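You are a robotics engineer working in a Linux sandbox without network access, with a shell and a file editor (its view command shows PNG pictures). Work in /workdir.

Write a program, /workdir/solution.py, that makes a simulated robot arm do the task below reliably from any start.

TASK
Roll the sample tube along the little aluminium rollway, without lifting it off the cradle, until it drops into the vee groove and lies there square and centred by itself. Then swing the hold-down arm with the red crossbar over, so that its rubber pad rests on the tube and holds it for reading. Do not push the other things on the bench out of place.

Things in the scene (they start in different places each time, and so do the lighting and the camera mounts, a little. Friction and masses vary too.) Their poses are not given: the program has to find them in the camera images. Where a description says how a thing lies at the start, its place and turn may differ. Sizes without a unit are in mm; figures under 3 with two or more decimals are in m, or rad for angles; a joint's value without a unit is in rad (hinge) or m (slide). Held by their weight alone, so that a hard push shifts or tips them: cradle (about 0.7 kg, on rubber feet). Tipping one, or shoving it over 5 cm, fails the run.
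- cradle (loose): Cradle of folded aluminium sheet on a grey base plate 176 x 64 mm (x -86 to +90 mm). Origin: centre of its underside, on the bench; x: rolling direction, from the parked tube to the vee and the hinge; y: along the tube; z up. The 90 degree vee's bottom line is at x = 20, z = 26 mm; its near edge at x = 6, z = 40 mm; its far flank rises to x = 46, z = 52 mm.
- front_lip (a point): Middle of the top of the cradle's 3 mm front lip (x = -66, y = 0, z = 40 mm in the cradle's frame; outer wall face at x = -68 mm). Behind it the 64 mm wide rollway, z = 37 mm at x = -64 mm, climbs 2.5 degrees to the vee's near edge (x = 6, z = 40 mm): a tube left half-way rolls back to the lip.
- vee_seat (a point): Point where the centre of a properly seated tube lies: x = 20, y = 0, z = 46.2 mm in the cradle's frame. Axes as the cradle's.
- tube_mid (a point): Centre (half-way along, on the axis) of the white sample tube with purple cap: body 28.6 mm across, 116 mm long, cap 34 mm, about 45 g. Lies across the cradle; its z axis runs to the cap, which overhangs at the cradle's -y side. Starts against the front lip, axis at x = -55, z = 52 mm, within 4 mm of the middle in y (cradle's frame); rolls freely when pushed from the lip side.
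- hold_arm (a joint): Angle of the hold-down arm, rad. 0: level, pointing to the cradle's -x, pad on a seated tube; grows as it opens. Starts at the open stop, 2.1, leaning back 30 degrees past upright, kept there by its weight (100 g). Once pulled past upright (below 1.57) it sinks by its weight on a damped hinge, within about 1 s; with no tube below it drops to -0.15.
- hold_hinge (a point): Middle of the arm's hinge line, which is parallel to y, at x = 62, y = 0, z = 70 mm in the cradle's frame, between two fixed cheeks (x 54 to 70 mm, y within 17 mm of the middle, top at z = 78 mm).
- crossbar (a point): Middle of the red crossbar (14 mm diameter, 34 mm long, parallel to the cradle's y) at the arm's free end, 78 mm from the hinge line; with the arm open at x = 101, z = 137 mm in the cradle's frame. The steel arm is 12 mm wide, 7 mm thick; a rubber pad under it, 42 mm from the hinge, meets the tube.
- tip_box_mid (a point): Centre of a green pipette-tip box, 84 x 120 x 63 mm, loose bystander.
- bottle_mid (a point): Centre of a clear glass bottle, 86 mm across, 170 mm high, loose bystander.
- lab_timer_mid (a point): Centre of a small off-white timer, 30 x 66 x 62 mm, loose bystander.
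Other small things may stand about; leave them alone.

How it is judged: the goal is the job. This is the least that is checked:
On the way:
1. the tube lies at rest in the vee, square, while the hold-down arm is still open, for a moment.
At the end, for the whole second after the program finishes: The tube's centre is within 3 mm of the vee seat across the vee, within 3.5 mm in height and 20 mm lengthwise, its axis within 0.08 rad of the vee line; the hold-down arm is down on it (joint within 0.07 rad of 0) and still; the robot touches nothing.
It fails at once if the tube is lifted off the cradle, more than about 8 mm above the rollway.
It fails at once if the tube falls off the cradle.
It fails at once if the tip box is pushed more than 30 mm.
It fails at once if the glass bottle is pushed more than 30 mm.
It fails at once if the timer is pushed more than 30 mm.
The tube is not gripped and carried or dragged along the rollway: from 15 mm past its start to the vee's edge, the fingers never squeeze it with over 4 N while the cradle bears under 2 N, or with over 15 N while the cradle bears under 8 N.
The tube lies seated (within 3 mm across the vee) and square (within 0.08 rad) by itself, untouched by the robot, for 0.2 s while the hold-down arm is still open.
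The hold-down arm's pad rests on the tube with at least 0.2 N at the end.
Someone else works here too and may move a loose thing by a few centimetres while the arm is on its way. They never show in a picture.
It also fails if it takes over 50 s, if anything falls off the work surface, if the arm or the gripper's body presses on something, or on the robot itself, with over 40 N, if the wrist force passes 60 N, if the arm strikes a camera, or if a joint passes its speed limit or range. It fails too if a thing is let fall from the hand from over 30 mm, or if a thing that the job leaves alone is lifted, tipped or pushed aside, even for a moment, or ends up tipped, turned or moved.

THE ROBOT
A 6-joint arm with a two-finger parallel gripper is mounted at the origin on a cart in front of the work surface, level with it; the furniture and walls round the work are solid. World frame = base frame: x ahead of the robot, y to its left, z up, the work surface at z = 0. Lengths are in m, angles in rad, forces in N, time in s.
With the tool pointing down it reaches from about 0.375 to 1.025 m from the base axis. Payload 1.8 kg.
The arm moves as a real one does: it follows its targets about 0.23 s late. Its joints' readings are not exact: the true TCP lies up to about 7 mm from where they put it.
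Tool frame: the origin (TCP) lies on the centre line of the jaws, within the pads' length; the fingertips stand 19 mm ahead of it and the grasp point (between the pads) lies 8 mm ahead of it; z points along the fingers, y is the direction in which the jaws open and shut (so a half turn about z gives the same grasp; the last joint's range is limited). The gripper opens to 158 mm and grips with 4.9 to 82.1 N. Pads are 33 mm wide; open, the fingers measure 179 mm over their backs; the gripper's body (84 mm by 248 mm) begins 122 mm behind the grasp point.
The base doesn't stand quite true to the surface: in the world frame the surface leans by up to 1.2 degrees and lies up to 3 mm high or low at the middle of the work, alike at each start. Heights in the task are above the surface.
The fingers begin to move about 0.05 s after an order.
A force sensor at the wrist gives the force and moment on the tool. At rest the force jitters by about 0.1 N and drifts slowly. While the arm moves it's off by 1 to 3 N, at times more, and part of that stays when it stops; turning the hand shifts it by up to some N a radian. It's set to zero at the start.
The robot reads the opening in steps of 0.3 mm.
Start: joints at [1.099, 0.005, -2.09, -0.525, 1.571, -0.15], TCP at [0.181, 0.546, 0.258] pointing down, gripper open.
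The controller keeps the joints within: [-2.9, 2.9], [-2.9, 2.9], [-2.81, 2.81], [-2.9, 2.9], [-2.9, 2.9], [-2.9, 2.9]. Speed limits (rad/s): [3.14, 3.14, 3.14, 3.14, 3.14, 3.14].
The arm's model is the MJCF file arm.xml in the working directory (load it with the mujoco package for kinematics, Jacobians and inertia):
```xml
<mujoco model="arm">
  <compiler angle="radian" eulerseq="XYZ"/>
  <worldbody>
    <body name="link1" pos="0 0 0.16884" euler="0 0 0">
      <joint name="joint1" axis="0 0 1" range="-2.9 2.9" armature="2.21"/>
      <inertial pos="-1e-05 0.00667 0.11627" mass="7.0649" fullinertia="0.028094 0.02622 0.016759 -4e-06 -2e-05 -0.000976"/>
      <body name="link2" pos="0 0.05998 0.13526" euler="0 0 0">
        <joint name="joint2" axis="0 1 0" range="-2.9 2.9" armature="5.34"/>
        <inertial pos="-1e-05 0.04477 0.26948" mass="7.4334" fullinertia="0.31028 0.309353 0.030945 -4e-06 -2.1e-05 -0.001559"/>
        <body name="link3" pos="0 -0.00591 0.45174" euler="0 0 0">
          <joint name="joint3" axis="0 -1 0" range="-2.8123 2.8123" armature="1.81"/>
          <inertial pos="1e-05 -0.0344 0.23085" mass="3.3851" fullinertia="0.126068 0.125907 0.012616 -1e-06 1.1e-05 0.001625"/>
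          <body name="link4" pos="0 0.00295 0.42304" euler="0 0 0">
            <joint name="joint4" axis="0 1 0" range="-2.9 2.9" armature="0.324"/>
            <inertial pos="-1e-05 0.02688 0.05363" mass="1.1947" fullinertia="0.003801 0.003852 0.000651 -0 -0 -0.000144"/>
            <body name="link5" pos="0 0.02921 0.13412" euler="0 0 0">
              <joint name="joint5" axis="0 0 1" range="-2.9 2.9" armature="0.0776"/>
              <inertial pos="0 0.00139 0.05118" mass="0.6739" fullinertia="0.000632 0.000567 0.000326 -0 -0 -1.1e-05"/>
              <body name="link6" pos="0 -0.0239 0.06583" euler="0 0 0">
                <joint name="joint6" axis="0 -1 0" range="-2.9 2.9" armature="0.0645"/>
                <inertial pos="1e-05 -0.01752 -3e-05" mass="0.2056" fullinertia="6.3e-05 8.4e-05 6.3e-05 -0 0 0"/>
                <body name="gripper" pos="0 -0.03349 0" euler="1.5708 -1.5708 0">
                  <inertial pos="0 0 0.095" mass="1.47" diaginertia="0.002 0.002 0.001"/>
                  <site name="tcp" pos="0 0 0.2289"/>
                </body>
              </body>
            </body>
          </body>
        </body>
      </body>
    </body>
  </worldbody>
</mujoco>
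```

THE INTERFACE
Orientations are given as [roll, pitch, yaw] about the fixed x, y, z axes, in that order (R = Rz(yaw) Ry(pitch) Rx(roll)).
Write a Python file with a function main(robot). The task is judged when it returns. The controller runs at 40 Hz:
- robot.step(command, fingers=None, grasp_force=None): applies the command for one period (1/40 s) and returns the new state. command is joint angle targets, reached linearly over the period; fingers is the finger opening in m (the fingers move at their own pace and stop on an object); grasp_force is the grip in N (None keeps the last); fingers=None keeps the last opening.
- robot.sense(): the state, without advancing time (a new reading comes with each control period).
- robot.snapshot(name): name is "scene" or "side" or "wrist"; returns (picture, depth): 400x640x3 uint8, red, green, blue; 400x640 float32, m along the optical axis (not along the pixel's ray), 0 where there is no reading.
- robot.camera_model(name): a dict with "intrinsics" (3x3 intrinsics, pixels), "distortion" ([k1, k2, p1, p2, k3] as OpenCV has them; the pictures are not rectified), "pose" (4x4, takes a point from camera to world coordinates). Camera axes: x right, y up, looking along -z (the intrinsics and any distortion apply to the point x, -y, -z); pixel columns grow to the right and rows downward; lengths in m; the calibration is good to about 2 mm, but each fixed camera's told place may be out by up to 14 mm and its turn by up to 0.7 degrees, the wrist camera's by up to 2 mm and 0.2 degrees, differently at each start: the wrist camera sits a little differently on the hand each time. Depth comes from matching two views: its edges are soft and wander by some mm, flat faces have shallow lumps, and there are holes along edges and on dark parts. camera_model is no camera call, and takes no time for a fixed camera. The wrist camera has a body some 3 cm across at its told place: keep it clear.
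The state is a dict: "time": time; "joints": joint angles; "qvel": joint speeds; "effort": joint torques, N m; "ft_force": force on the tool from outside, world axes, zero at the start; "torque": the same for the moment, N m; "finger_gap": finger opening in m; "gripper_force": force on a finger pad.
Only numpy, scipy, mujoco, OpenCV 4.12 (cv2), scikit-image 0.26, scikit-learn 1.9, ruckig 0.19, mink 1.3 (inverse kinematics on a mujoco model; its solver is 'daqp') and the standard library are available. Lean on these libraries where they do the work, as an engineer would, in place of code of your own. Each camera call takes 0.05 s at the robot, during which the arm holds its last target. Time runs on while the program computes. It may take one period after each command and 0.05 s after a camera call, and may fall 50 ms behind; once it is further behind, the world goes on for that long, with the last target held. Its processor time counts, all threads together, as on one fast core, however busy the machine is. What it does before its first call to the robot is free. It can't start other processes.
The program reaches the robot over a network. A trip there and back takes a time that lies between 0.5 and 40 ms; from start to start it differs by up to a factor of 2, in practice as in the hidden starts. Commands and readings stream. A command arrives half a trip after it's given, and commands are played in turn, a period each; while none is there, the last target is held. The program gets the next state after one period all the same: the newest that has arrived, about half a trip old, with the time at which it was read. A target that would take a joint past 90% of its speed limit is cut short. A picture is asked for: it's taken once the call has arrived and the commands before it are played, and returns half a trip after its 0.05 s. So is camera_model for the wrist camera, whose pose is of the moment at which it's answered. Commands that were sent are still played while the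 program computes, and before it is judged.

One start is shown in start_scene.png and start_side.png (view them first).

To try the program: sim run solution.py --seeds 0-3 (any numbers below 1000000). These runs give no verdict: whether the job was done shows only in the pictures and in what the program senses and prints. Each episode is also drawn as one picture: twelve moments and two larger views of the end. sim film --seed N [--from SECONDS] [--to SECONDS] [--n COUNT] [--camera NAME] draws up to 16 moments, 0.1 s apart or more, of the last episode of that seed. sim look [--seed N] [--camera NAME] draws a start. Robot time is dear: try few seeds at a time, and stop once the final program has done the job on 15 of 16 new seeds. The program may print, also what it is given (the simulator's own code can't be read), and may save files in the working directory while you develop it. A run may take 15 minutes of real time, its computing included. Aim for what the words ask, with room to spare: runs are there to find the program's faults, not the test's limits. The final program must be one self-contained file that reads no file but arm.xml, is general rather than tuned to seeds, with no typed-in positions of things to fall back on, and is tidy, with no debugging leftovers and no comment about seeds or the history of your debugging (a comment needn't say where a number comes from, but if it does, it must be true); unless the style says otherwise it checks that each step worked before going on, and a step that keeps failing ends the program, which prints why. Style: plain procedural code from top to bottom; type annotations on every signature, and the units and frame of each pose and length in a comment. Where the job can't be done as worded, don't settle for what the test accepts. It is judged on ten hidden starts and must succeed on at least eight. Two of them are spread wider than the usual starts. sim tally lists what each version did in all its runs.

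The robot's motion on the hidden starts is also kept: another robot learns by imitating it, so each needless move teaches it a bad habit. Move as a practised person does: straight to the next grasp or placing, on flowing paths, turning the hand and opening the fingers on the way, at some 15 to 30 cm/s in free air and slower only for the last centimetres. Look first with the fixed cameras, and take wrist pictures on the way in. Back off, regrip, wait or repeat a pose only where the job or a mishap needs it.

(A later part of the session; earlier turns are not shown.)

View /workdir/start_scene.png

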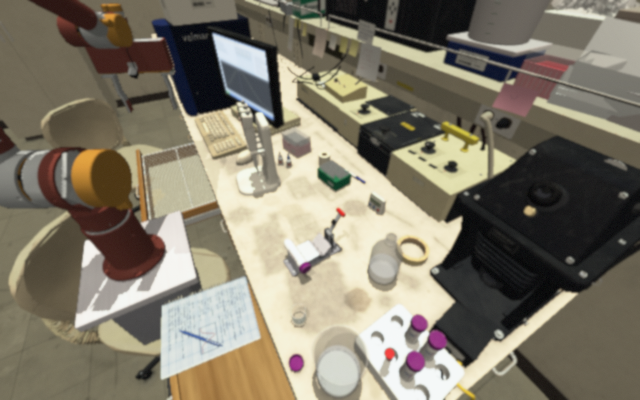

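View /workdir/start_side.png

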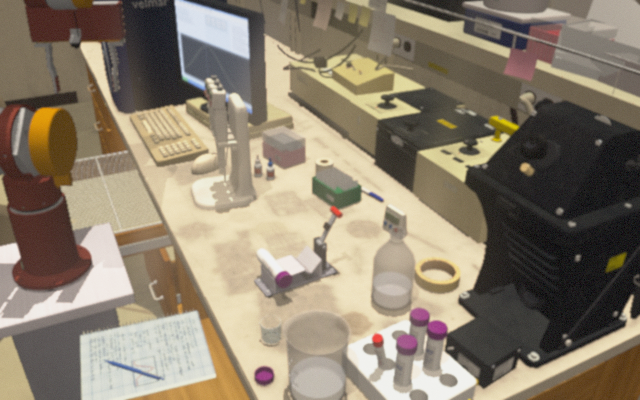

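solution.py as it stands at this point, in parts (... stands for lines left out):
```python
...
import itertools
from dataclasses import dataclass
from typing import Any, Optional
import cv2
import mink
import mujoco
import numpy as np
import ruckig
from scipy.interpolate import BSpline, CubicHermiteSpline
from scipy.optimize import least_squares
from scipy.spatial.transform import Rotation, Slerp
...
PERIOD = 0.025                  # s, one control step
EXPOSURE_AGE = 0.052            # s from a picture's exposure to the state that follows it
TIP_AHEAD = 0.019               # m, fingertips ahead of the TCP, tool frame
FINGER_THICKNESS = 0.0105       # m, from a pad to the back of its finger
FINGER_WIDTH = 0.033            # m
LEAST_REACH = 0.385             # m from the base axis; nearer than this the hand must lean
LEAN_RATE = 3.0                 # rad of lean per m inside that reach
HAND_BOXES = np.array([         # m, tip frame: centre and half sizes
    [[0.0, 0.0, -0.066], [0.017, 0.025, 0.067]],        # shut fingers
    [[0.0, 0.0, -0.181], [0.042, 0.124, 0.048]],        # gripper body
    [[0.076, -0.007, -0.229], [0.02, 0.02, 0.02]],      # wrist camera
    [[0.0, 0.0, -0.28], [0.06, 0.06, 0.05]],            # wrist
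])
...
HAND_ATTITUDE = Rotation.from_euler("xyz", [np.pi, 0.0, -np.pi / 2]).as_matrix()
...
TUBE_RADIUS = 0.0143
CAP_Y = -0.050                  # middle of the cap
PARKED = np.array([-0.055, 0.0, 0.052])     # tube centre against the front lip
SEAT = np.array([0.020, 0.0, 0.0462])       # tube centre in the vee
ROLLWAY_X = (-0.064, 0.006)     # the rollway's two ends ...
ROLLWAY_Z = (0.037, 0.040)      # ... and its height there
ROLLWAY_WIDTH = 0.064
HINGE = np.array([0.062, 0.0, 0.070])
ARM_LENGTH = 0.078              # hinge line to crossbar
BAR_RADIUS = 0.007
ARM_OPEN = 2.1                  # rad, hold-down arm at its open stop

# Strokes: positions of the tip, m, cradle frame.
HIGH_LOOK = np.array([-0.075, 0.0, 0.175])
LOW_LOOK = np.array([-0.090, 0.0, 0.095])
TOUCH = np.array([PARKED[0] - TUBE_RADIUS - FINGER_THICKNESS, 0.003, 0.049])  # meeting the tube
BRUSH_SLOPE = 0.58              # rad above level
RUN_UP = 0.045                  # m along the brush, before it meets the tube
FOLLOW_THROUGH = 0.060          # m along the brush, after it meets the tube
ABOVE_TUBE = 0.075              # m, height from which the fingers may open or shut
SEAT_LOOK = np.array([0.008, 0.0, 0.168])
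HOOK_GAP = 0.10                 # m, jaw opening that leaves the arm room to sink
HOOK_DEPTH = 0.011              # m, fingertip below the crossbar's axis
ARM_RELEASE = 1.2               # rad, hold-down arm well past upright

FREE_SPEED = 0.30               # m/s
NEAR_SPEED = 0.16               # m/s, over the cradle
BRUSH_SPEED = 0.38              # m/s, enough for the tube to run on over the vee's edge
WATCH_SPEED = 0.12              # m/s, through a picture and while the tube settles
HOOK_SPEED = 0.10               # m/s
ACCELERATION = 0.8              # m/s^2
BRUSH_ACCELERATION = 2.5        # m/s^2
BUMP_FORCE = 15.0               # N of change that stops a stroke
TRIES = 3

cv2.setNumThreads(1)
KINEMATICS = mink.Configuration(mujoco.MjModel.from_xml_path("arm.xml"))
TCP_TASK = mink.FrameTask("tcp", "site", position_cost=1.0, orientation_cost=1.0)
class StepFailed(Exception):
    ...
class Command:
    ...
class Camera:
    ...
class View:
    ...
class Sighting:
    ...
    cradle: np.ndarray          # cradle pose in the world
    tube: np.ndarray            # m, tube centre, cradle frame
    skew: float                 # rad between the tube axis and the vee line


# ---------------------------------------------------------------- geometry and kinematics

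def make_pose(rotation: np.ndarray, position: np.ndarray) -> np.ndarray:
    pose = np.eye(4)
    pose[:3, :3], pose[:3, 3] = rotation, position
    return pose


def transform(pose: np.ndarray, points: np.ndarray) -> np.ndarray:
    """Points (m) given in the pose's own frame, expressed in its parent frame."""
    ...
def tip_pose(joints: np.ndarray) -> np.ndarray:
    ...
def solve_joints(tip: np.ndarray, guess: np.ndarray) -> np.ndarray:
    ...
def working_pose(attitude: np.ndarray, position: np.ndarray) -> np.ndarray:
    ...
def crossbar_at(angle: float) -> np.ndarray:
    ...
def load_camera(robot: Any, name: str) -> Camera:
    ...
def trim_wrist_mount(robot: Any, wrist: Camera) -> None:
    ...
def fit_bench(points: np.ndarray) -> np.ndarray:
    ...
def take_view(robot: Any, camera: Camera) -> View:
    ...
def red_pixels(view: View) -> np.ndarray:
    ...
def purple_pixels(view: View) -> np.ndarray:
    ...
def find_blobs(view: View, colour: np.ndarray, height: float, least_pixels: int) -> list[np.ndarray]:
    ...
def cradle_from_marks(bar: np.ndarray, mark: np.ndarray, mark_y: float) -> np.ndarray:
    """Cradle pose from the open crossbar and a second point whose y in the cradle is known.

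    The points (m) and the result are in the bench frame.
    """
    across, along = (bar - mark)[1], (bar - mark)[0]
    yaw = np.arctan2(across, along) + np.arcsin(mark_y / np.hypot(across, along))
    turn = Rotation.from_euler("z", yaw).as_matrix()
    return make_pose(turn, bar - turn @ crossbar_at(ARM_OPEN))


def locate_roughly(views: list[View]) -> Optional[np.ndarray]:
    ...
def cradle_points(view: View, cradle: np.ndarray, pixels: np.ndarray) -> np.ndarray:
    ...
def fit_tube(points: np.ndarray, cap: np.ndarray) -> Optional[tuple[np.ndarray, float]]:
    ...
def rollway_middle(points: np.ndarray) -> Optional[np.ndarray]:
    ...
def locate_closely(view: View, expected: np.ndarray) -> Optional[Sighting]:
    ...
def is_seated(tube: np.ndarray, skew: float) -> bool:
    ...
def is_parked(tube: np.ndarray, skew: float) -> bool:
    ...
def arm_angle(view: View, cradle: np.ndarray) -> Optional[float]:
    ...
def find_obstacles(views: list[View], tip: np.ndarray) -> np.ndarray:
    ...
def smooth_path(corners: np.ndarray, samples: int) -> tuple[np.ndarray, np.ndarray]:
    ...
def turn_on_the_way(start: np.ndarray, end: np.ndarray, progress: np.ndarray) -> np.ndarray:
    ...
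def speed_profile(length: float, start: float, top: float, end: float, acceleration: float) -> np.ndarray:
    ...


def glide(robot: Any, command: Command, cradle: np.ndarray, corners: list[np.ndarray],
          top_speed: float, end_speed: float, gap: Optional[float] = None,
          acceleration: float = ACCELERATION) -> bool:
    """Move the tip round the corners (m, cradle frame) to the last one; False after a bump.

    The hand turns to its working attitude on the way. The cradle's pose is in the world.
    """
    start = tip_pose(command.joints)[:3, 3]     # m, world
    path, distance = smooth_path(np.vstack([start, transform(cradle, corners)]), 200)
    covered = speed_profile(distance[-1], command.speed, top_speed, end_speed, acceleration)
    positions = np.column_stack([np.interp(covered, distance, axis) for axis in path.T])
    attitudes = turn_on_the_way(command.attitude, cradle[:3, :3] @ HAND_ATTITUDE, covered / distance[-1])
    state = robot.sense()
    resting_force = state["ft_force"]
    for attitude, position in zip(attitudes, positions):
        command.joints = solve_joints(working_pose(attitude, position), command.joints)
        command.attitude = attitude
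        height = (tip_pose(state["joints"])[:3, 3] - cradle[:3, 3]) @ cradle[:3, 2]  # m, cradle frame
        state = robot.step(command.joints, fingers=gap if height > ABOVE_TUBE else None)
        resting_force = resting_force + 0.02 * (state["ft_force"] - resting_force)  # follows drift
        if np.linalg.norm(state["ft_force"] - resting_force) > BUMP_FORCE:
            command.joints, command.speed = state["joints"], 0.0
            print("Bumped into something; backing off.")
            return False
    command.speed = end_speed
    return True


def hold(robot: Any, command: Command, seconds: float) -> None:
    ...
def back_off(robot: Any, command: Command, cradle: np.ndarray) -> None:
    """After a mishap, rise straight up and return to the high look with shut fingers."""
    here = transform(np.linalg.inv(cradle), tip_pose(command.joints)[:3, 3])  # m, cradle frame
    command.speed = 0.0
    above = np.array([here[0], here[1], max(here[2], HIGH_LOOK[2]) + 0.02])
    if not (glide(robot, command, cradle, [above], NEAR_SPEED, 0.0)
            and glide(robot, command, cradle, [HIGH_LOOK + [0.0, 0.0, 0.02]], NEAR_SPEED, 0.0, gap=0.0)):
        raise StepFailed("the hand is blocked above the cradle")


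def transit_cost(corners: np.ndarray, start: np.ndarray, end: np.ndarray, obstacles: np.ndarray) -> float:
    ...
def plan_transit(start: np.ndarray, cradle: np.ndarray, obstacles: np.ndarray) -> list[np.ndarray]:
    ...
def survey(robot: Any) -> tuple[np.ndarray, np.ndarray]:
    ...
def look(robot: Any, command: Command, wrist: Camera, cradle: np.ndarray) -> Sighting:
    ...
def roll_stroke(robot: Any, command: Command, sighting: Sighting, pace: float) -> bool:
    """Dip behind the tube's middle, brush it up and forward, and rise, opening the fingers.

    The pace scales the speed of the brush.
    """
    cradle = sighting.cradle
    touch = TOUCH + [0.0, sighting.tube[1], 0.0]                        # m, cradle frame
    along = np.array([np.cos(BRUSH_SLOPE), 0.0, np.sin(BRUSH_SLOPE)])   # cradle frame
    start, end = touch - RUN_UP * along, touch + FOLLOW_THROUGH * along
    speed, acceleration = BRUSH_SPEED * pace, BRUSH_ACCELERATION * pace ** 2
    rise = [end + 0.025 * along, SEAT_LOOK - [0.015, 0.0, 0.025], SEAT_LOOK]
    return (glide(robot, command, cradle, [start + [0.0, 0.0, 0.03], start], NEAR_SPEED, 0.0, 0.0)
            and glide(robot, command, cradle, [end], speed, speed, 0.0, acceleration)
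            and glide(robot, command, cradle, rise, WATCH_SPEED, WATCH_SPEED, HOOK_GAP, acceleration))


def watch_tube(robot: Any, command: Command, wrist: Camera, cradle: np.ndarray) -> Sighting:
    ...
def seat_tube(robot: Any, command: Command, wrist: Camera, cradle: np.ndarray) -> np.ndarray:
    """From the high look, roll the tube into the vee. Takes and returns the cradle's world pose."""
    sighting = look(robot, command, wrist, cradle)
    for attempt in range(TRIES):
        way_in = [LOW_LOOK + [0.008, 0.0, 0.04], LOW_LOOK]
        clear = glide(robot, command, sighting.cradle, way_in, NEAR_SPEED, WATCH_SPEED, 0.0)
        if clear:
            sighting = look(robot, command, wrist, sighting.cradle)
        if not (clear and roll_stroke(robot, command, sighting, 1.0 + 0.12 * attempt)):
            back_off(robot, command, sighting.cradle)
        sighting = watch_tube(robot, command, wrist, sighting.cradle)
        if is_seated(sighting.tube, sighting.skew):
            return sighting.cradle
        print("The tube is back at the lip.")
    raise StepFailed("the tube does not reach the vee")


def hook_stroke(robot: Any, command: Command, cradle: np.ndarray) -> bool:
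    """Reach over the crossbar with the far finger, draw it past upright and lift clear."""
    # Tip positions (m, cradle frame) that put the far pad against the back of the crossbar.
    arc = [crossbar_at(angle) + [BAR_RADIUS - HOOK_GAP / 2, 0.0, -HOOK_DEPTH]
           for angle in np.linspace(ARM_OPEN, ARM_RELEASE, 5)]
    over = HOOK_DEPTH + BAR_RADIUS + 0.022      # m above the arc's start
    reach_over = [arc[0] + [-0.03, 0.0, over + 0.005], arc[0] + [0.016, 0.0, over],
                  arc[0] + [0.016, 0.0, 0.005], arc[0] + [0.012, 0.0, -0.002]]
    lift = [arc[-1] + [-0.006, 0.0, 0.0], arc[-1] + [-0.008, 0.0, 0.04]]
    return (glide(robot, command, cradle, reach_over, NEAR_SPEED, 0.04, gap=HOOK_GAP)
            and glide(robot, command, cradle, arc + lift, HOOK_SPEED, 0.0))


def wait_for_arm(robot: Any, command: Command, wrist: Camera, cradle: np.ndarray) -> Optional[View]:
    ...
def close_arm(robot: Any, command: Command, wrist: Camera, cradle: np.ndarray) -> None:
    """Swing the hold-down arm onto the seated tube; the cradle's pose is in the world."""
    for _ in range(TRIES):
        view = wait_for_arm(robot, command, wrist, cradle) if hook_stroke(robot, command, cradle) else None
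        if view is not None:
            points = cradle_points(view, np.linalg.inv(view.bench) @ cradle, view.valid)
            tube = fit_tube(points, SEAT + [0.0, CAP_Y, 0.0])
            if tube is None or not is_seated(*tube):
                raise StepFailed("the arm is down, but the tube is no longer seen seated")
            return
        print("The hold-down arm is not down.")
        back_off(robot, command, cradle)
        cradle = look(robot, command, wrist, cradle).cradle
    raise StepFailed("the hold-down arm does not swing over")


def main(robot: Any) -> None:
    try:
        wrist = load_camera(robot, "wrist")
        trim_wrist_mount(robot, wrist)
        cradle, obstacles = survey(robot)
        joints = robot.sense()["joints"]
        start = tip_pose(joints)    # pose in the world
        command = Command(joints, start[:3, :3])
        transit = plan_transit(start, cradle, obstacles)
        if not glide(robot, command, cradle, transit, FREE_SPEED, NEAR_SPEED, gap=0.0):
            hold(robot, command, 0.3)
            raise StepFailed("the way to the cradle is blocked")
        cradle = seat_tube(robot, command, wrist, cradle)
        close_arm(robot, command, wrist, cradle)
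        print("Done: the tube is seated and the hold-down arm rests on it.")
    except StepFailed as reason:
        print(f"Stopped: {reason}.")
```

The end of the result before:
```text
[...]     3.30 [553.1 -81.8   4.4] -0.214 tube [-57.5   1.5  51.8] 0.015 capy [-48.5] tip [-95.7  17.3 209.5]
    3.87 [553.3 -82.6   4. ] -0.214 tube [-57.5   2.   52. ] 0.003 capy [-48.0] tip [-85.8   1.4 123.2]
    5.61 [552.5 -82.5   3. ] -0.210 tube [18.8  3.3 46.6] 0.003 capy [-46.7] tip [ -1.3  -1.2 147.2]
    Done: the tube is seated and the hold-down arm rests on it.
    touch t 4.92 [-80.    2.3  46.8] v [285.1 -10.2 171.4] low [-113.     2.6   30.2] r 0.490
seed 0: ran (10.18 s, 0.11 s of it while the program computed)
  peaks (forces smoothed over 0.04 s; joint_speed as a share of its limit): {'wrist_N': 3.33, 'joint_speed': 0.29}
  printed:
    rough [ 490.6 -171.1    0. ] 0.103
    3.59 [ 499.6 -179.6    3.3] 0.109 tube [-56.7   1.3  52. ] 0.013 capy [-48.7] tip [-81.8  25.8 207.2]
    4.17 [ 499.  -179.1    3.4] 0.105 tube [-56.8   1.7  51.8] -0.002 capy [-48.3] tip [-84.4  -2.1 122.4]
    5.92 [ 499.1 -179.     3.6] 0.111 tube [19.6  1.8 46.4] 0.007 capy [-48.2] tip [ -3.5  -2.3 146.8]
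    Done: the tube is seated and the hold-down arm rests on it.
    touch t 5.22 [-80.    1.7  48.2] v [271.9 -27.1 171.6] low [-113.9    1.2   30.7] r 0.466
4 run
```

```bash
cd /workdir; sed -i 's/\[start + \[0.0, 0.0, 0.03\], start\]/[start + [0.0, 0.0, 0.04], start]/' solution.py
cat > fa.py <<'E'
_rs=roll_stroke;_hs=hook_stroke;_n=[0,0]
def roll_stroke(r,c,s,p):
    _n[0]+=1;return _rs(r,c,s,.68 if _n[0]==1 else p)
def hook_stroke(r,c,cr):
    global ARM_RELEASE
    _n[1]+=1;ARM_RELEASE=1.85 if _n[1]==1 else 1.2;return _hs(r,c,cr)
E
cat > fb.py <<'E'
_sv=survey;_lk=look;_n=[0];_rs=roll_stroke
def survey(r):
    c,o=_sv(r);c=c.copy();c[:2,3]+=[-.04,.035];return c,o
def look(*a):
    s=_lk(*a);_n[0]+=1
    if _n[0]==1:s.cradle=s.cradle.copy();s.cradle[:2,3]+=[.04,-.025]
    return s
def roll_stroke(r,c,s,p):return _rs(r,c,s,p*.9)
E
cat > fc.py <<'E'
_wp=working_pose;_rs=roll_stroke;_lk=look;_R0=[0];_ca=close_arm
def look(*a):
    s=_lk(*a);_R0[0]=_R0[0] or np.hypot(*transform(s.cradle,[-.118,0,0])[:2])+.06;return s
def working_pose(a,p):
    if not _R0[0]:return _wp(a,p)
    return make_pose(a@Rotation.from_euler('x',-3*max(0,_R0[0]-np.hypot(p[0],p[1]))).as_matrix(),p)
def close_arm(r,c,w,cr):
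    _ca(r,c,w,cr);_R0[0]=0
    glide(r,c,np.eye(4),[np.array([.33,-.05,.2]),np.array([.31,-.05,.03])],.2,0,0.0);hold(r,c,.4);print('near',r.sense()['joints'],tip_pose(r.sense()['joints'])[:3,3]*1000)
E
for p in a:8 b:9 c:10; do cat solution.py tail.py f${p%:*}.py > exp${p%:*}.py; sim run exp${p%:*}.py --seeds ${p#*:}; done
```

```text
seed 8: ran (17.36 s, 0.1 s of it while the program computed)
  peaks (forces smoothed over 0.04 s; joint_speed as a share of its limit): {'wrist_N': 3.51, 'joint_speed': 0.32}
  printed:
    rough [501.7 -43.2  -0. ] 0.170
    3.23 [502.4 -36.3   5.2] 0.224 tube [-57.2  -2.6  52. ] -0.012 capy [-52.6] tip [-77.1   8.1 208.1]
    3.77 [502.6 -36.6   4.5] 0.232 tube [-56.8  -2.4  51.9] 0.012 capy [-52.4] tip [-84.2  -1.  123.8]
    5.73 [502.9 -36.4   3.9] 0.230 tube [-3.  -4.4 54.1] 0.027 capy [-54.4] tip [ -3.7  -2.3 147.2]
    6.04 [502.7 -36.5   3.9] 0.219 tube [-28.2  -3.9  53.1] 0.023 capy [-53.9] tip [  5.6  -0.9 165.4]
    6.36 [502.7 -36.6   4.2] 0.226 tube [-54.6  -2.1  51.9] -0.010 capy [-52.1] tip [  7.4   0.4 167.8]
    The tube is back at the lip.
    7.35 [502.9 -36.7   4.4] 0.235 tube [-56.7  -1.7  52. ] -0.007 capy [-51.7] tip [-75.7   1.7 118.2]
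    9.07 [502.5 -36.6   3.9] 0.236 tube [19.3 -1.7 46.4] 0.013 capy [-51.7] tip [ -2.3  -1.6 147.8]
    11.13 arm 2.073 (array([19.4,  0. , 46.5]), 0.014)
    The hold-down arm is not down.
    12.50 [502.4 -36.7   4.5] 0.232 tube [19.7 -2.3 46.5] -0.002 capy [-52.3] tip [-63.3  -0.9 196.5]
    15.72 arm 0.024 (array([19.5,  0. , 46.3]), -0.008)
    15.88 arm -0.001 (array([19.8,  0. , 46.2]), -0.009)
    16.05 arm -0.001 (array([19.5,  0. , 46.2]), -0.004)
    Done: the tube is seated and the hold-down arm rests on it.
    log 972941751791
    touch t 4.92 [-80.   -2.2  48.2] v [193.8  -3.4 121.2] low [-114.3   -2.2   29.5] r 0.420
    touch t 8.38 [-80.   -0.6  47.2] v [288.7 -27.7 177.2] low [-114.3   -2.2   29.5] r 0.420
seed 8 drawn, picture: /workdir/pics/film_33_8.png
1 run
seed 9: ran (10.58 s, 0.13 s of it while the program computed)
  peaks (forces smoothed over 0.04 s; joint_speed as a share of its limit): {'wrist_N': 2.87, 'joint_speed': 0.29}
  printed:
    rough [568.2 -80.8  -0. ] 0.195
    3.36 [578.3 -96.6   7.1] 0.222 tube [-57.   -0.3  51.7] -0.022 capy [-50.3] tip [-113.8   72.1  207.1]
    4.34 [578.6 -98.3   4.3] 0.239 tube [-56.7   4.2  51.8] 0.033 capy [-45.8] tip [-61. -20. 119.]
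    6.34 [577.8 -97.    4.8] 0.240 tube [19.3  6.7 46.1] 0.004 capy [-43.3] tip [ -3.   -2.9 144.6]
    8.93 arm 0.032 (array([19.7,  0. , 46.6]), 0.006)
    9.10 arm 0.005 (array([19.7,  0. , 46.8]), 0.011)
    9.28 arm 0.008 (array([19.4,  0. , 46.7]), -0.004)
    Done: the tube is seated and the hold-down arm rests on it.
    log 995394176381
    touch t 5.62 [-80.    5.   47.1] v [250.  -14.7 156.9] low [-115.     6.1   28.5] r 0.512
seed 9 drawn, picture: /workdir/pics/film_34_9.png
1 run
seed 10: ran (12.25 s, 0.12 s of it while the program computed)
  peaks (forces smoothed over 0.04 s; joint_speed as a share of its limit): {'wrist_N': 3.81, 'joint_speed': 0.3}
  printed:
    rough [540.2 -79.3  -0. ] -0.231
    3.40 [545.4 -98.8   3.1] -0.138 tube [-56.7  -1.1  51.6] 0.005 capy [-51.1] tip [-86.6  34.1 209. ]
    4.01 [544.9 -99.    2.8] -0.136 tube [-56.   -0.2  51.7] 0.003 capy [-50.2] tip [-84.4   4.1 121.8]
    5.77 [545.3 -99.1   4.2] -0.137 tube [19.7  0.1 46.4] 0.001 capy [-49.9] tip [ -2.   -2.8 145.1]
    8.35 arm 0.107 (array([19.7,  0. , 45.9]), 0.016)
    8.53 arm -0.002 (array([19.9,  0. , 45.8]), 0.01)
    8.70 arm -0.004 (array([19.8,  0. , 45.8]), 0.015)
    near [-0.4  0.  -2.7 -1.   1.5  1.2] [310.5 -50.8  31. ]
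    Done: the tube is seated and the hold-down arm rests on it.
    log 15584041731
    touch t 5.08 [-80.    1.4  47. ] v [262.5   3.8 159.5] low [-115.6    1.5   28. ] r 0.476
seed 10 drawn, picture: /workdir/pics/film_35_10.png
1 run
```

```bash
cd /workdir; python - <<'E'
s=open('solution.py').read()
def rep(a,b):
    global s
    assert s.count(a)==1,a
    s=s.replace(a,b)
rep("BRUSH_SPEED = 0.38 ","BRUSH_SPEED = 0.34 ")
rep("BRUSH_ACCELERATION = 2.5 ","BRUSH_ACCELERATION = 2.0 ")
rep("TOUCH = np.array([PARKED[0] - TUBE_RADIUS - FINGER_THICKNESS, 0.003, 0.049])  # meeting the tube","# Where the fingers meet a centred tube; its y makes up for the arm's sideways lag.\nTOUCH = np.array([PARKED[0] - TUBE_RADIUS - FINGER_THICKNESS, 0.003, 0.049])")
rep('''                raise StepFailed("the arm is down, but the tube is no longer seen seated")
            return
''','''                raise StepFailed("the arm is down, but the tube is no longer seen seated")
            print(f"Done: the hold-down arm rests at {arm_angle(view, cradle):.3f} rad on the tube, "
                  f"which lies {1000 * (tube[0][0] - SEAT[0]):+.1f} mm across the vee.")
            return
''')
rep('''        print("Done: the tube is seated and the hold-down arm rests on it.")
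''','')
rep('''            return sighting.cradle
''','''            print(f"The tube lies in the vee, {1000 * sighting.tube[1]:+.1f} mm from the middle "
                  f"lengthwise and {sighting.skew:+.3f} rad from square.")
            return sighting.cradle
''')
rep("    across, along = (bar - mark)[1], (bar - mark)[0]","    along, across = (bar - mark)[:2]")
rep('''    The hand turns to its working attitude on the way. The cradle's pose is in the world.
''','''    The hand turns to its working attitude on the way, and the jaws go to gap (m) while they
    are above the tube. Speeds are in m/s. The cradle's pose is in the world.
''')
rep("gap: Optional[float] = None,\n","gap: Optional[float],\n")
rep("[above], NEAR_SPEED, 0.0)","[above], NEAR_SPEED, 0.0, gap=None)")
rep("arc + lift, HOOK_SPEED, 0.0))","arc + lift, HOOK_SPEED, 0.0, gap=HOOK_GAP))")
rep("start], NEAR_SPEED, 0.0, 0.0)","start], NEAR_SPEED, 0.0, gap=0.0)")
rep("NEAR_SPEED, WATCH_SPEED, 0.0)","NEAR_SPEED, WATCH_SPEED, gap=0.0)")
rep("def make_pose(rotation: np.ndarray, position: np.ndarray) -> np.ndarray:\n",'def make_pose(rotation: np.ndarray, position: np.ndarray) -> np.ndarray:\n    """Pose from a rotation matrix and a position (m), both in its parent frame."""\n')
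open('solution.py','w').write(s)
E
cat solution.py; awk 'length>110' solution.py
```

```text
"""Roll the sample tube into the cradle's vee, then swing the hold-down arm onto it.

The hand points down with its jaws along the rolling direction. The fingers grip too well
to slip on the tube, so a level push would only skid it. Instead the back of the shut
fingers brushes it forward and upward, with the motion of its surface, which sets it
rolling up the rollway and into the vee. The jaws then open, and the far finger draws the
crossbar past upright, from where the arm sinks onto the tube by its own weight.

Lengths are in m, angles in rad, times in s, forces in N. Poses are 4x4 matrices. Frames:
  world   the robot's base frame
  bench   the world frame, shifted and tilted onto the bench as one picture shows it
  cradle  origin under its centre, x towards the vee and hinge, y along the tube, z up
  tip     the tool frame, moved forward to the end of the fingers
"""
import itertools
from dataclasses import dataclass
from typing import Any, Optional

import cv2
import mink
import mujoco
import numpy as np
import ruckig
from scipy.interpolate import BSpline, CubicHermiteSpline
from scipy.optimize import least_squares
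from scipy.spatial.transform import Rotation, Slerp

# Robot.
PERIOD = 0.025                  # s, one control step
EXPOSURE_AGE = 0.052            # s from a picture's exposure to the state that follows it
TIP_AHEAD = 0.019               # m, fingertips ahead of the TCP, tool frame
FINGER_THICKNESS = 0.0105       # m, from a pad to the back of its finger
FINGER_WIDTH = 0.033            # m
LEAST_REACH = 0.385             # m from the base axis; nearer than this the hand must lean
LEAN_RATE = 3.0                 # rad of lean per m inside that reach
HAND_BOXES = np.array([         # m, tip frame: centre and half sizes
    [[0.0, 0.0, -0.066], [0.017, 0.025, 0.067]],        # shut fingers
    [[0.0, 0.0, -0.181], [0.042, 0.124, 0.048]],        # gripper body
    [[0.076, -0.007, -0.229], [0.02, 0.02, 0.02]],      # wrist camera
    [[0.0, 0.0, -0.28], [0.06, 0.06, 0.05]],            # wrist
])
# Attitude of the hand in the cradle frame: down, jaws along x, camera on the cap's side.
HAND_ATTITUDE = Rotation.from_euler("xyz", [np.pi, 0.0, -np.pi / 2]).as_matrix()

# Cradle and tube: m, cradle frame.
TUBE_RADIUS = 0.0143
CAP_Y = -0.050                  # middle of the cap
PARKED = np.array([-0.055, 0.0, 0.052])     # tube centre against the front lip
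SEAT = np.array([0.020, 0.0, 0.0462])       # tube centre in the vee
ROLLWAY_X = (-0.064, 0.006)     # the rollway's two ends ...
ROLLWAY_Z = (0.037, 0.040)      # ... and its height there
ROLLWAY_WIDTH = 0.064
HINGE = np.array([0.062, 0.0, 0.070])
ARM_LENGTH = 0.078              # hinge line to crossbar
BAR_RADIUS = 0.007
ARM_OPEN = 2.1                  # rad, hold-down arm at its open stop

# Strokes: positions of the tip, m, cradle frame.
HIGH_LOOK = np.array([-0.075, 0.0, 0.175])
LOW_LOOK = np.array([-0.090, 0.0, 0.095])
# Where the fingers meet a centred tube; its y makes up for the arm's sideways lag.
TOUCH = np.array([PARKED[0] - TUBE_RADIUS - FINGER_THICKNESS, 0.003, 0.049])
BRUSH_SLOPE = 0.58              # rad above level
RUN_UP = 0.045                  # m along the brush, before it meets the tube
FOLLOW_THROUGH = 0.060          # m along the brush, after it meets the tube
ABOVE_TUBE = 0.075              # m, height from which the fingers may open or shut
SEAT_LOOK = np.array([0.008, 0.0, 0.168])
HOOK_GAP = 0.10                 # m, jaw opening that leaves the arm room to sink
HOOK_DEPTH = 0.011              # m, fingertip below the crossbar's axis
ARM_RELEASE = 1.2               # rad, hold-down arm well past upright

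FREE_SPEED = 0.30               # m/s
NEAR_SPEED = 0.16               # m/s, over the cradle
BRUSH_SPEED = 0.34              # m/s, enough for the tube to run on over the vee's edge
WATCH_SPEED = 0.12              # m/s, through a picture and while the tube settles
HOOK_SPEED = 0.10               # m/s
ACCELERATION = 0.8              # m/s^2
BRUSH_ACCELERATION = 2.0        # m/s^2
BUMP_FORCE = 15.0               # N of change that stops a stroke
TRIES = 3

cv2.setNumThreads(1)
KINEMATICS = mink.Configuration(mujoco.MjModel.from_xml_path("arm.xml"))
TCP_TASK = mink.FrameTask("tcp", "site", position_cost=1.0, orientation_cost=1.0)


class StepFailed(Exception):
    """A step cannot be completed; the message says why."""


@dataclass
class Command:
    """What the arm was last told."""
    joints: np.ndarray          # rad
    attitude: np.ndarray        # rotation of the tip in the world, before any lean
    speed: float = 0.0          # m/s of the tip along its path


@dataclass
class Camera:
    name: str
    rays: np.ndarray            # per pixel, camera frame, scaled to 1 m of depth
    mount: np.ndarray           # camera pose: in the world if fixed, else in the tip frame


@dataclass
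class View:
    """One picture with its depth, levelled on the bench."""
    hsv: np.ndarray
    points: np.ndarray          # m, per pixel, bench frame
    valid: np.ndarray           # pixels with a depth reading that are not on the hand
    eye: np.ndarray             # m, camera position, bench frame
    bench: np.ndarray           # bench pose in the world


@dataclass
class Sighting:
    """The cradle and its tube, as seen by the wrist camera."""
    cradle: np.ndarray          # cradle pose in the world
    tube: np.ndarray            # m, tube centre, cradle frame
    skew: float                 # rad between the tube axis and the vee line


# ---------------------------------------------------------------- geometry and kinematics

def make_pose(rotation: np.ndarray, position: np.ndarray) -> np.ndarray:
    """Pose from a rotation matrix and a position (m), both in its parent frame."""
    pose = np.eye(4)
    pose[:3, :3], pose[:3, 3] = rotation, position
    return pose


def transform(pose: np.ndarray, points: np.ndarray) -> np.ndarray:
    """Points (m) given in the pose's own frame, expressed in its parent frame."""
    return np.asarray(points) @ pose[:3, :3].T + pose[:3, 3]


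def tip_pose(joints: np.ndarray) -> np.ndarray:
    """World pose of the tip."""
    KINEMATICS.update(joints)
    tcp = KINEMATICS.get_transform_frame_to_world("tcp", "site").as_matrix()
    return make_pose(tcp[:3, :3], transform(tcp, [0.0, 0.0, TIP_AHEAD]))


def solve_joints(tip: np.ndarray, guess: np.ndarray) -> np.ndarray:
    """Joint angles near the guess for a world pose of the tip."""
    tcp = make_pose(tip[:3, :3], transform(tip, [0.0, 0.0, -TIP_AHEAD]))
    TCP_TASK.set_target(mink.SE3.from_matrix(tcp))
    KINEMATICS.update(guess)
    for _ in range(2):
        change = mink.solve_ik(KINEMATICS, [TCP_TASK], 1.0, "daqp", damping=1e-6)
        KINEMATICS.integrate_inplace(change, 1.0)
    return KINEMATICS.q.copy()


def working_pose(attitude: np.ndarray, position: np.ndarray) -> np.ndarray:
    """World pose of the tip; near the base the hand leans outward to spare the elbow."""
    lean = LEAN_RATE * max(0.0, LEAST_REACH - np.hypot(position[0], position[1]))
    return make_pose(attitude @ Rotation.from_euler("x", -lean).as_matrix(), position)


def crossbar_at(angle: float) -> np.ndarray:
    """Middle of the crossbar (m, cradle frame) at an angle of the hold-down arm."""
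    return HINGE + ARM_LENGTH * np.array([-np.cos(angle), 0.0, np.sin(angle)])


# ---------------------------------------------------------------- seeing

def load_camera(robot: Any, name: str) -> Camera:
    """Read a camera's calibration; the arm must be at rest."""
    model = robot.camera_model(name)
    rows, columns = np.mgrid[:400, :640].astype(np.float32)
    pixels = np.dstack([columns, rows]).reshape(-1, 1, 2)
    flat = cv2.undistortPoints(pixels, model["intrinsics"], model["distortion"]).reshape(400, 640, 2)
    rays = np.dstack([flat[..., 0], -flat[..., 1], -np.ones_like(rows)])
    mount = model["pose"]
    if name == "wrist":
        mount = np.linalg.inv(tip_pose(robot.sense()["joints"])) @ mount
    return Camera(name, rays, mount)


def trim_wrist_mount(robot: Any, wrist: Camera) -> None:
    """Correct the camera's place along the tip's x by the fingers' sides, which it sees."""
    _, depth = robot.snapshot(wrist.name)
    x, y, z = transform(wrist.mount, (wrist.rays * depth[..., None])[depth > 0]).T  # m, tip frame
    behind_pad = np.abs(y) - robot.sense()["finger_gap"] / 2
    on_side = ((behind_pad > 0.003) & (behind_pad < 0.009) & (z > -0.035) & (z < -0.008)
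               & (np.abs(x - FINGER_WIDTH / 2) < 0.006))
    if on_side.sum() > 30:
        wrist.mount[0, 3] -= np.percentile(x[on_side], 80) - FINGER_WIDTH / 2


def fit_bench(points: np.ndarray) -> np.ndarray:
    """World pose of the bench frame, from a picture's points (m, world)."""
    near = points[(np.abs(points[:, 2]) < 0.04) & (points[:, 0] > 0.8 * LEAST_REACH)
                  & (np.linalg.norm(points, axis=1) < 1.0)]
    if len(near) < 50:
        raise StepFailed("the bench is not in the picture")
    middle = np.median(near, axis=0)
    design = np.column_stack([near[:, :2] - middle[:2], np.ones(len(near))])
    slope_x, slope_y, height = least_squares(
        lambda plane: design @ plane - near[:, 2], [0.0, 0.0, middle[2]],
        jac=lambda plane: design.copy(), loss="cauchy", f_scale=0.002, ftol=1e-4).x
    tilt = Rotation.from_rotvec([slope_y, -slope_x, 0.0]).as_matrix()
    pivot = np.array([middle[0], middle[1], 0.0])
    return make_pose(tilt, pivot + [0.0, 0.0, height] - tilt @ pivot)


def take_view(robot: Any, camera: Camera) -> View:
    """Take a picture; the arm may be moving."""
    before = robot.sense()
    picture, depth = robot.snapshot(camera.name)
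    after = robot.sense()
    local = camera.rays * depth[..., None]      # m, camera frame
    valid = depth > 0
    pose = camera.mount                         # camera pose in the world
    if camera.name == "wrist":
        track = CubicHermiteSpline(*([before[key], after[key]] for key in ("time", "joints", "qvel")))
        pose = tip_pose(track(after["time"] - EXPOSURE_AGE)) @ camera.mount
        on_hand = cv2.transform(local, camera.mount[:3])    # m, tip frame
        valid &= ~((np.abs(on_hand[..., 0]) < 0.03) & (on_hand[..., 2] < 0.01)
                   & (np.abs(np.abs(on_hand[..., 1]) - after["finger_gap"] / 2) < 0.025))
    bench = fit_bench(transform(pose, local[::8, ::8][valid[::8, ::8]]))
    levelled = np.linalg.inv(bench) @ pose
    return View(cv2.cvtColor(picture, cv2.COLOR_RGB2HSV), cv2.transform(local, levelled[:3]),
                valid, levelled[:3, 3], bench)


def red_pixels(view: View) -> np.ndarray:
    low = cv2.inRange(view.hsv, (0, 135, 45), (7, 255, 255))
    high = cv2.inRange(view.hsv, (173, 135, 45), (180, 255, 255))
    return (low | high) > 0


def purple_pixels(view: View) -> np.ndarray:
    return cv2.inRange(view.hsv, (135, 75, 25), (170, 255, 255)) > 0


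def find_blobs(view: View, colour: np.ndarray, height: float, least_pixels: int) -> list[np.ndarray]:
    """Centres (m, bench frame) of the whole blobs of a colour that lie at about this height."""
    _, labels, stats, _ = cv2.connectedComponentsWithStats(colour.astype(np.uint8))
    centres = []
    for label, (left, top, width, tall, area) in enumerate(stats):
        if label == 0 or area < least_pixels or left == 0 or left + width == colour.shape[1]:
            continue
        window = np.s_[top:top + tall, left:left + width]
        points = view.points[window][(labels[window] == label) & view.valid[window]]
        if len(points) < area / 3 or abs(np.median(points[:, 2]) - height - 0.005) > 0.025:
            continue
        # Depth is poor on small things, so the lines of sight are cut at the known height.
        sights = points - view.eye
        centres.append(view.eye + np.mean(sights * (height - view.eye[2]) / sights[:, 2:], axis=0))
    return centres


def cradle_from_marks(bar: np.ndarray, mark: np.ndarray, mark_y: float) -> np.ndarray:
    """Cradle pose from the open crossbar and a second point whose y in the cradle is known.

    The points (m) and the result are in the bench frame.
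    """
    along, across = (bar - mark)[:2]
    yaw = np.arctan2(across, along) + np.arcsin(mark_y / np.hypot(across, along))
    turn = Rotation.from_euler("z", yaw).as_matrix()
    return make_pose(turn, bar - turn @ crossbar_at(ARM_OPEN))


def locate_roughly(views: list[View]) -> Optional[np.ndarray]:
    """World pose of the cradle from the fixed cameras, by its crossbar and the parked tube's cap."""
    open_bar = crossbar_at(ARM_OPEN)
    spacing = np.hypot(open_bar[0] - PARKED[0], CAP_Y)
    bars = [bar for view in views for bar in find_blobs(view, red_pixels(view), open_bar[2], 10)]
    caps = [cap for view in views for cap in find_blobs(view, purple_pixels(view), PARKED[2], 12)]
    pairs = np.array(list(itertools.product(bars, caps))).reshape(-1, 2, 3)
    misfit = np.abs(np.linalg.norm(pairs[:, 0, :2] - pairs[:, 1, :2], axis=1) - spacing)
    if not np.any(misfit < 0.03):
        return None
    agree = np.linalg.norm(pairs - pairs[np.argmin(misfit)], axis=2).max(axis=1) < 0.035
    bar, cap = pairs[agree].mean(axis=0)
    return cradle_from_marks(bar, cap, CAP_Y)


def cradle_points(view: View, cradle: np.ndarray, pixels: np.ndarray) -> np.ndarray:
    """The chosen pixels' points (m) in the cradle frame; the cradle's pose is in the bench frame."""
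    local = cv2.transform(view.points, np.linalg.inv(cradle)[:3])
    return local[pixels & view.valid & (np.abs(local[..., 0]) < 0.13)
                 & (np.abs(local[..., 1]) < 0.05) & (local[..., 2] > 0.03)]


def fit_tube(points: np.ndarray, cap: np.ndarray) -> Optional[tuple[np.ndarray, float]]:
    """The tube's centre and skew, from points on its upper side and its cap (m, cradle frame)."""
    x, y, z = points.T
    beside_arm = (np.abs(y) > 0.012) & (np.abs(y) < 0.036)
    x, y, z = points[beside_arm & (np.abs(x - cap[0]) < 0.018) & (z > 0.053) & (z < 0.075)].T
    if len(x) < 100:
        return None
    fit = least_squares(lambda axis: np.hypot(x - axis[0] - axis[2] * y, z - axis[1]) - TUBE_RADIUS,
                        [np.median(x), np.percentile(z, 90) - TUBE_RADIUS, 0.0],
                        loss="cauchy", f_scale=0.0007, ftol=1e-4)
    return np.array([fit.x[0], cap[1] - CAP_Y, fit.x[1]]), float(fit.x[2])


def rollway_middle(points: np.ndarray) -> Optional[np.ndarray]:
    """A point on the rollway's centre line, from strips seen at full width (m, cradle frame)."""
    x, y, z = points.T
    on_rollway = np.abs(z - np.interp(x, ROLLWAY_X, ROLLWAY_Z)) < 0.002
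    middles = []
    for strip_x in np.arange(-0.058, 0.0, 0.005):
        across = y[on_rollway & (np.abs(x - strip_x) < 0.0025)]
        if len(across) > 60:
            sides = np.percentile(across, [2, 98])
            if sides[1] - sides[0] > 0.85 * ROLLWAY_WIDTH:
                middles.append([strip_x, sides.mean(), 0.0])
    return np.median(middles, axis=0) if len(middles) >= 2 else None
< truncated lines 314-345 >
....ndarray, skew: float) -> bool:
    """Whether a tube centre (m, cradle frame) and skew mean that it lies square in the vee."""
    return bool(np.all(np.abs(tube - SEAT) < [0.003, 0.02, 0.003]) and abs(skew) < 0.07)


def is_parked(tube: np.ndarray, skew: float) -> bool:
    """Whether a tube centre (m, cradle frame) and skew mean that it lies against the front lip."""
    return bool(np.all(np.abs(tube - PARKED) < [0.005, 0.02, 0.005]) and abs(skew) < 0.1)


def arm_angle(view: View, cradle: np.ndarray) -> Optional[float]:
    """Angle of the hold-down arm, from its crossbar; the cradle's pose is in the world."""
    points = cradle_points(view, np.linalg.inv(view.bench) @ cradle, red_pixels(view)) - HINGE
    points = points[np.abs(np.hypot(points[:, 0], points[:, 2]) - ARM_LENGTH) < 0.02]
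    if len(points) < 40:
        return None
    axis_height = np.percentile(points[:, 2], 85) - BAR_RADIUS
    return float(np.arctan2(axis_height, -np.median(points[:, 0])))


def find_obstacles(views: list[View], tip: np.ndarray) -> np.ndarray:
    """Tall things (m, world) in the fixed cameras' views, less the arm, whose tip is at tip."""
    cell = 0.015    # m
    points = np.vstack([view.points[view.valid & (view.points[..., 2] > 0.1)] for view in views])
    points = points[(points[:, 2] < 0.75) & (np.linalg.norm(points[:, :2], axis=1) < 0.9)]
    share = np.clip(points[:, :2] @ tip[:2] / (tip[:2] @ tip[:2]), -0.6, 1.0)
    points = points[np.linalg.norm(points[:, :2] - share[:, None] * tip[:2], axis=1) > 0.2]
    edges = np.arange(-0.9, 0.91, cell)
    counts, _ = np.histogramdd(points, bins=[edges] * 3)
    return edges[np.argwhere(counts >= 3)] + cell / 2


# ---------------------------------------------------------------- moving

def smooth_path(corners: np.ndarray, samples: int) -> tuple[np.ndarray, np.ndarray]:
    """Points (m) of a curve that rounds a polyline's corners, and the distance (m) to each."""
    degree = min(2, len(corners) - 1)
    knots = np.r_[np.zeros(degree), np.linspace(0, 1, len(corners) - degree + 1), np.ones(degree)]
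    points = BSpline(knots, corners, degree)(np.linspace(0, 1, samples))
    return points, np.r_[0.0, np.cumsum(np.linalg.norm(np.diff(points, axis=0), axis=1))]


def turn_on_the_way(start: np.ndarray, end: np.ndarray, progress: np.ndarray) -> np.ndarray:
    """Rotation matrices that ease from start to end as progress goes from 0 to 1."""
    share = np.clip(progress, 0.0, 1.0)
    slerp = Slerp([0.0, 1.0], Rotation.from_matrix([start, end]))
    return slerp(np.clip(share ** 2 * (3 - 2 * share), 0.0, 1.0)).as_matrix()


def speed_profile(length: float, start: float, top: float, end: float, acceleration: float) -> np.ndarray:
    """Distance (m) covered after each period on a path, given its speeds (m/s)."""
    request = ruckig.InputParameter(1)
    request.current_position, request.current_velocity = [0.0], [start]
    request.target_position, request.target_velocity = [length], [end]
    request.max_velocity, request.max_acceleration = [top], [acceleration]
    request.max_jerk = [acceleration / (2 * PERIOD)]
    trajectory = ruckig.Trajectory(1)
    ruckig.Ruckig(1).calculate(request, trajectory)
    steps = max(1, round(trajectory.duration / PERIOD))
    times = np.linspace(0.0, trajectory.duration, steps + 1)[1:]
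    return np.array([trajectory.at_time(time)[0][0] for time in times])


def glide(robot: Any, command: Command, cradle: np.ndarray, corners: list[np.ndarray],
          top_speed: float, end_speed: float, gap: Optional[float],
          acceleration: float = ACCELERATION) -> bool:
    """Move the tip round the corners (m, cradle frame) to the last one; False after a bump.

    The hand turns to its working attitude on the way, and the jaws go to gap (m) while they
    are above the tube. Speeds are in m/s. The cradle's pose is in the world.
    """
    start = tip_pose(command.joints)[:3, 3]     # m, world
    path, distance = smooth_path(np.vstack([start, transform(cradle, corners)]), 200)
    covered = speed_profile(distance[-1], command.speed, top_speed, end_speed, acceleration)
    positions = np.column_stack([np.interp(covered, distance, axis) for axis in path.T])
    attitudes = turn_on_the_way(command.attitude, cradle[:3, :3] @ HAND_ATTITUDE, covered / distance[-1])
    state = robot.sense()
    resting_force = state["ft_force"]
    for attitude, position in zip(attitudes, positions):
        command.joints = solve_joints(working_pose(attitude, position), command.joints)
        command.attitude = attitude
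        height = (tip_pose(state["joints"])[:3, 3] - cradle[:3, 3]) @ cradle[:3, 2]  # m, cradle frame
        state = robot.step(command.joints, fingers=gap if height > ABOVE_TUBE else None)
        resting_force = resting_force + 0.02 * (state["ft_force"] - resting_force)  # follows drift
        if np.linalg.norm(state["ft_force"] - resting_force) > BUMP_FORCE:
            command.joints, command.speed = state["joints"], 0.0
            print("Bumped into something; backing off.")
            return False
    command.speed = end_speed
    return True


def hold(robot: Any, command: Command, seconds: float) -> None:
    command.speed = 0.0
    for _ in range(round(seconds / PERIOD)):
        robot.step(command.joints)


def back_off(robot: Any, command: Command, cradle: np.ndarray) -> None:
    """After a mishap, rise straight up and return to the high look with shut fingers."""
    here = transform(np.linalg.inv(cradle), tip_pose(command.joints)[:3, 3])  # m, cradle frame
    command.speed = 0.0
    above = np.array([here[0], here[1], max(here[2], HIGH_LOOK[2]) + 0.02])
    if not (glide(robot, command, cradle, [above], NEAR_SPEED, 0.0, gap=None)
            and glide(robot, command, cradle, [HIGH_LOOK + [0.0, 0.0, 0.02]], NEAR_SPEED, 0.0, gap=0.0)):
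        raise StepFailed("the hand is blocked above the cradle")


def transit_cost(corners: np.ndarray, start: np.ndarray, end: np.ndarray, obstacles: np.ndarray) -> float:
    """Length of a path (m, world; start and end attitudes) plus penalties for its tight spots."""
    path, distance = smooth_path(corners, 30)
    cost = distance[-1] + 5.0 * np.sum(np.maximum(0.0, LEAST_REACH - np.linalg.norm(path[:, :2], axis=1)))
    for position, attitude in zip(path, turn_on_the_way(start, end, distance / distance[-1])):
        offsets = obstacles - position
        nearby = offsets[(offsets[:, 0] ** 2 + offsets[:, 1] ** 2 < 0.2 ** 2) & (offsets[:, 2] > -0.06)]
        outside = np.abs((nearby @ attitude)[:, None] - HAND_BOXES[:, 0]) - HAND_BOXES[:, 1]
        clearance = np.linalg.norm(np.maximum(outside, 0.0), axis=2).min(initial=1.0)
        cost += 10.0 * max(0.0, 0.05 - clearance)
    return float(cost)


def plan_transit(start: np.ndarray, cradle: np.ndarray, obstacles: np.ndarray) -> list[np.ndarray]:
    """Corners (m, cradle frame) of the shortest clear arc from the tip's pose to the high look.

    The tip's pose, the cradle's pose and the obstacles are in the world.
    """
    goal = transform(cradle, HIGH_LOOK)
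    nearby = obstacles[np.linalg.norm(obstacles[:, :2] - (start[:2, 3] + goal[:2]) / 2, axis=1) < 0.65]
    candidates = []
    for rise, reach, drop in itertools.product((0.02, 0.08, 0.14, 0.2), (0.42, 0.48), (0.08, 0.16, 0.24)):
        first = 0.6 * start[:3, 3] + 0.4 * goal
        first = np.r_[first[:2] * reach / np.linalg.norm(first[:2]), start[2, 3] + rise]
        second = goal + 0.12 * (first - goal)
        second[2] = goal[2] + drop
        candidates.append(np.array([start[:3, 3], first, second, goal]))
    attitude = cradle[:3, :3] @ HAND_ATTITUDE
    best = min(candidates, key=lambda corners: transit_cost(corners, start[:3, :3], attitude, nearby))
    return list(transform(np.linalg.inv(cradle), best[1:]))


# ---------------------------------------------------------------- the job

def survey(robot: Any) -> tuple[np.ndarray, np.ndarray]:
    """World pose of the cradle, and the obstacles (m, world), from the fixed cameras."""
    cameras = [load_camera(robot, name) for name in ("scene", "side")]
    for _ in range(TRIES):
        views = [take_view(robot, camera) for camera in cameras]
        cradle = locate_roughly(views)
        if cradle is not None:
            return cradle, find_obstacles(views, tip_pose(robot.sense()["joints"])[:3, 3])
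    raise StepFailed("the fixed cameras do not show the crossbar and the tube's cap")


def look(robot: Any, command: Command, wrist: Camera, cradle: np.ndarray) -> Sighting:
    """Measure the cradle in passing, or else from higher up; cradle is its last world pose."""
    for attempt in range(TRIES):
        if attempt > 0:
            back_off(robot, command, cradle)
        sighting = locate_closely(take_view(robot, wrist), cradle)
        if sighting is not None:
            return sighting
    raise StepFailed("the wrist camera does not show the open cradle with its tube")


def roll_stroke(robot: Any, command: Command, sighting: Sighting, pace: float) -> bool:
    """Dip behind the tube's middle, brush it up and forward, and rise, opening the fingers.

    The pace scales the speed of the brush.
    """
    cradle = sighting.cradle
    touch = TOUCH + [0.0, sighting.tube[1], 0.0]                        # m, cradle frame
    along = np.array([np.cos(BRUSH_SLOPE), 0.0, np.sin(BRUSH_SLOPE)])   # cradle frame
    start, end = touch - RUN_UP * along, touch + FOLLOW_THROUGH * along
    speed, acceleration = BRUSH_SPEED * pace, BRUSH_ACCELERATION * pace ** 2
    rise = [end + 0.025 * along, SEAT_LOOK - [0.015, 0.0, 0.025], SEAT_LOOK]
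    return (glide(robot, command, cradle, [start + [0.0, 0.0, 0.04], start], NEAR_SPEED, 0.0, gap=0.0)
            and glide(robot, command, cradle, [end], speed, speed, 0.0, acceleration)
            and glide(robot, command, cradle, rise, WATCH_SPEED, WATCH_SPEED, HOOK_GAP, acceleration))


def watch_tube(robot: Any, command: Command, wrist: Camera, cradle: np.ndarray) -> Sighting:
    """Look until the tube lies in the vee or back at the lip; cradle is its last world pose."""
    for _ in range(8):
        sighting = look(robot, command, wrist, cradle)
        if is_seated(sighting.tube, sighting.skew) or is_parked(sighting.tube, sighting.skew):
            return sighting
        cradle = sighting.cradle
        hold(robot, command, 0.25)
    raise StepFailed(f"the tube is stuck at x = {sighting.tube[0]:.3f} m, skewed {sighting.skew:.2f} rad")


def seat_tube(robot: Any, command: Command, wrist: Camera, cradle: np.ndarray) -> np.ndarray:
    """From the high look, roll the tube into the vee. Takes and returns the cradle's world pose."""
    sighting = look(robot, command, wrist, cradle)
    for attempt in range(TRIES):
        way_in = [LOW_LOOK + [0.008, 0.0, 0.04], LOW_LOOK]
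        clear = glide(robot, command, sighting.cradle, way_in, NEAR_SPEED, WATCH_SPEED, gap=0.0)
        if clear:
            sighting = look(robot, command, wrist, sighting.cradle)
        if not (clear and roll_stroke(robot, command, sighting, 1.0 + 0.12 * attempt)):
            back_off(robot, command, sighting.cradle)
        sighting = watch_tube(robot, command, wrist, sighting.cradle)
        if is_seated(sighting.tube, sighting.skew):
            print(f"The tube lies in the vee, {1000 * sighting.tube[1]:+.1f} mm from the middle "
                  f"lengthwise and {sighting.skew:+.3f} rad from square.")
            return sighting.cradle
        print("The tube is back at the lip.")
    raise StepFailed("the tube does not reach the vee")


def hook_stroke(robot: Any, command: Command, cradle: np.ndarray) -> bool:
    """Reach over the crossbar with the far finger, draw it past upright and lift clear."""
    # Tip positions (m, cradle frame) that put the far pad against the back of the crossbar.
    arc = [crossbar_at(angle) + [BAR_RADIUS - HOOK_GAP / 2, 0.0, -HOOK_DEPTH]
           for angle in np.linspace(ARM_OPEN, ARM_RELEASE, 5)]
    over = HOOK_DEPTH + BAR_RADIUS + 0.022      # m above the arc's start
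    reach_over = [arc[0] + [-0.03, 0.0, over + 0.005], arc[0] + [0.016, 0.0, over],
                  arc[0] + [0.016, 0.0, 0.005], arc[0] + [0.012, 0.0, -0.002]]
    lift = [arc[-1] + [-0.006, 0.0, 0.0], arc[-1] + [-0.008, 0.0, 0.04]]
    return (glide(robot, command, cradle, reach_over, NEAR_SPEED, 0.04, gap=HOOK_GAP)
            and glide(robot, command, cradle, arc + lift, HOOK_SPEED, 0.0, gap=HOOK_GAP))


def wait_for_arm(robot: Any, command: Command, wrist: Camera, cradle: np.ndarray) -> Optional[View]:
    """Watch the hold-down arm sink; returns a view of it at rest, or None if it stays open."""
    previous = np.inf
    hold(robot, command, 0.3)
    for _ in range(12):
        hold(robot, command, 0.1)
        view = take_view(robot, wrist)
        angle = arm_angle(view, cradle)
        if angle is None:
            continue
        if angle > np.pi / 2:
            return None
        if angle < 0.3 and abs(angle - previous) < 0.02:
            if abs(angle) > 0.07:
                raise StepFailed(f"the hold-down arm rests at {angle:.2f} rad, not on the tube")
            return view
        previous = angle
    return None


def close_arm(robot: Any, command: Command, wrist: Camera, cradle: np.ndarray) -> None:
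    """Swing the hold-down arm onto the seated tube; the cradle's pose is in the world."""
    for _ in range(TRIES):
        view = wait_for_arm(robot, command, wrist, cradle) if hook_stroke(robot, command, cradle) else None
        if view is not None:
            points = cradle_points(view, np.linalg.inv(view.bench) @ cradle, view.valid)
            tube = fit_tube(points, SEAT + [0.0, CAP_Y, 0.0])
            if tube is None or not is_seated(*tube):
                raise StepFailed("the arm is down, but the tube is no longer seen seated")
            print(f"Done: the hold-down arm rests at {arm_angle(view, cradle):.3f} rad on the tube, "
                  f"which lies {1000 * (tube[0][0] - SEAT[0]):+.1f} mm across the vee.")
            return
        print("The hold-down arm is not down.")
        back_off(robot, command, cradle)
        cradle = look(robot, command, wrist, cradle).cradle
    raise StepFailed("the hold-down arm does not swing over")


def main(robot: Any) -> None:
    try:
        wrist = load_camera(robot, "wrist")
        trim_wrist_mount(robot, wrist)
        cradle, obstacles = survey(robot)
        joints = robot.sense()["joints"]
        start = tip_pose(joints)    # pose in the world
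        command = Command(joints, start[:3, :3])
        transit = plan_transit(start, cradle, obstacles)
        if not glide(robot, command, cradle, transit, FREE_SPEED, NEAR_SPEED, gap=0.0):
            hold(robot, command, 0.3)
            raise StepFailed("the way to the cradle is blocked")
        cradle = seat_tube(robot, command, wrist, cradle)
        close_arm(robot, command, wrist, cradle)
    except StepFailed as reason:
        print(f"Stopped: {reason}.")
```

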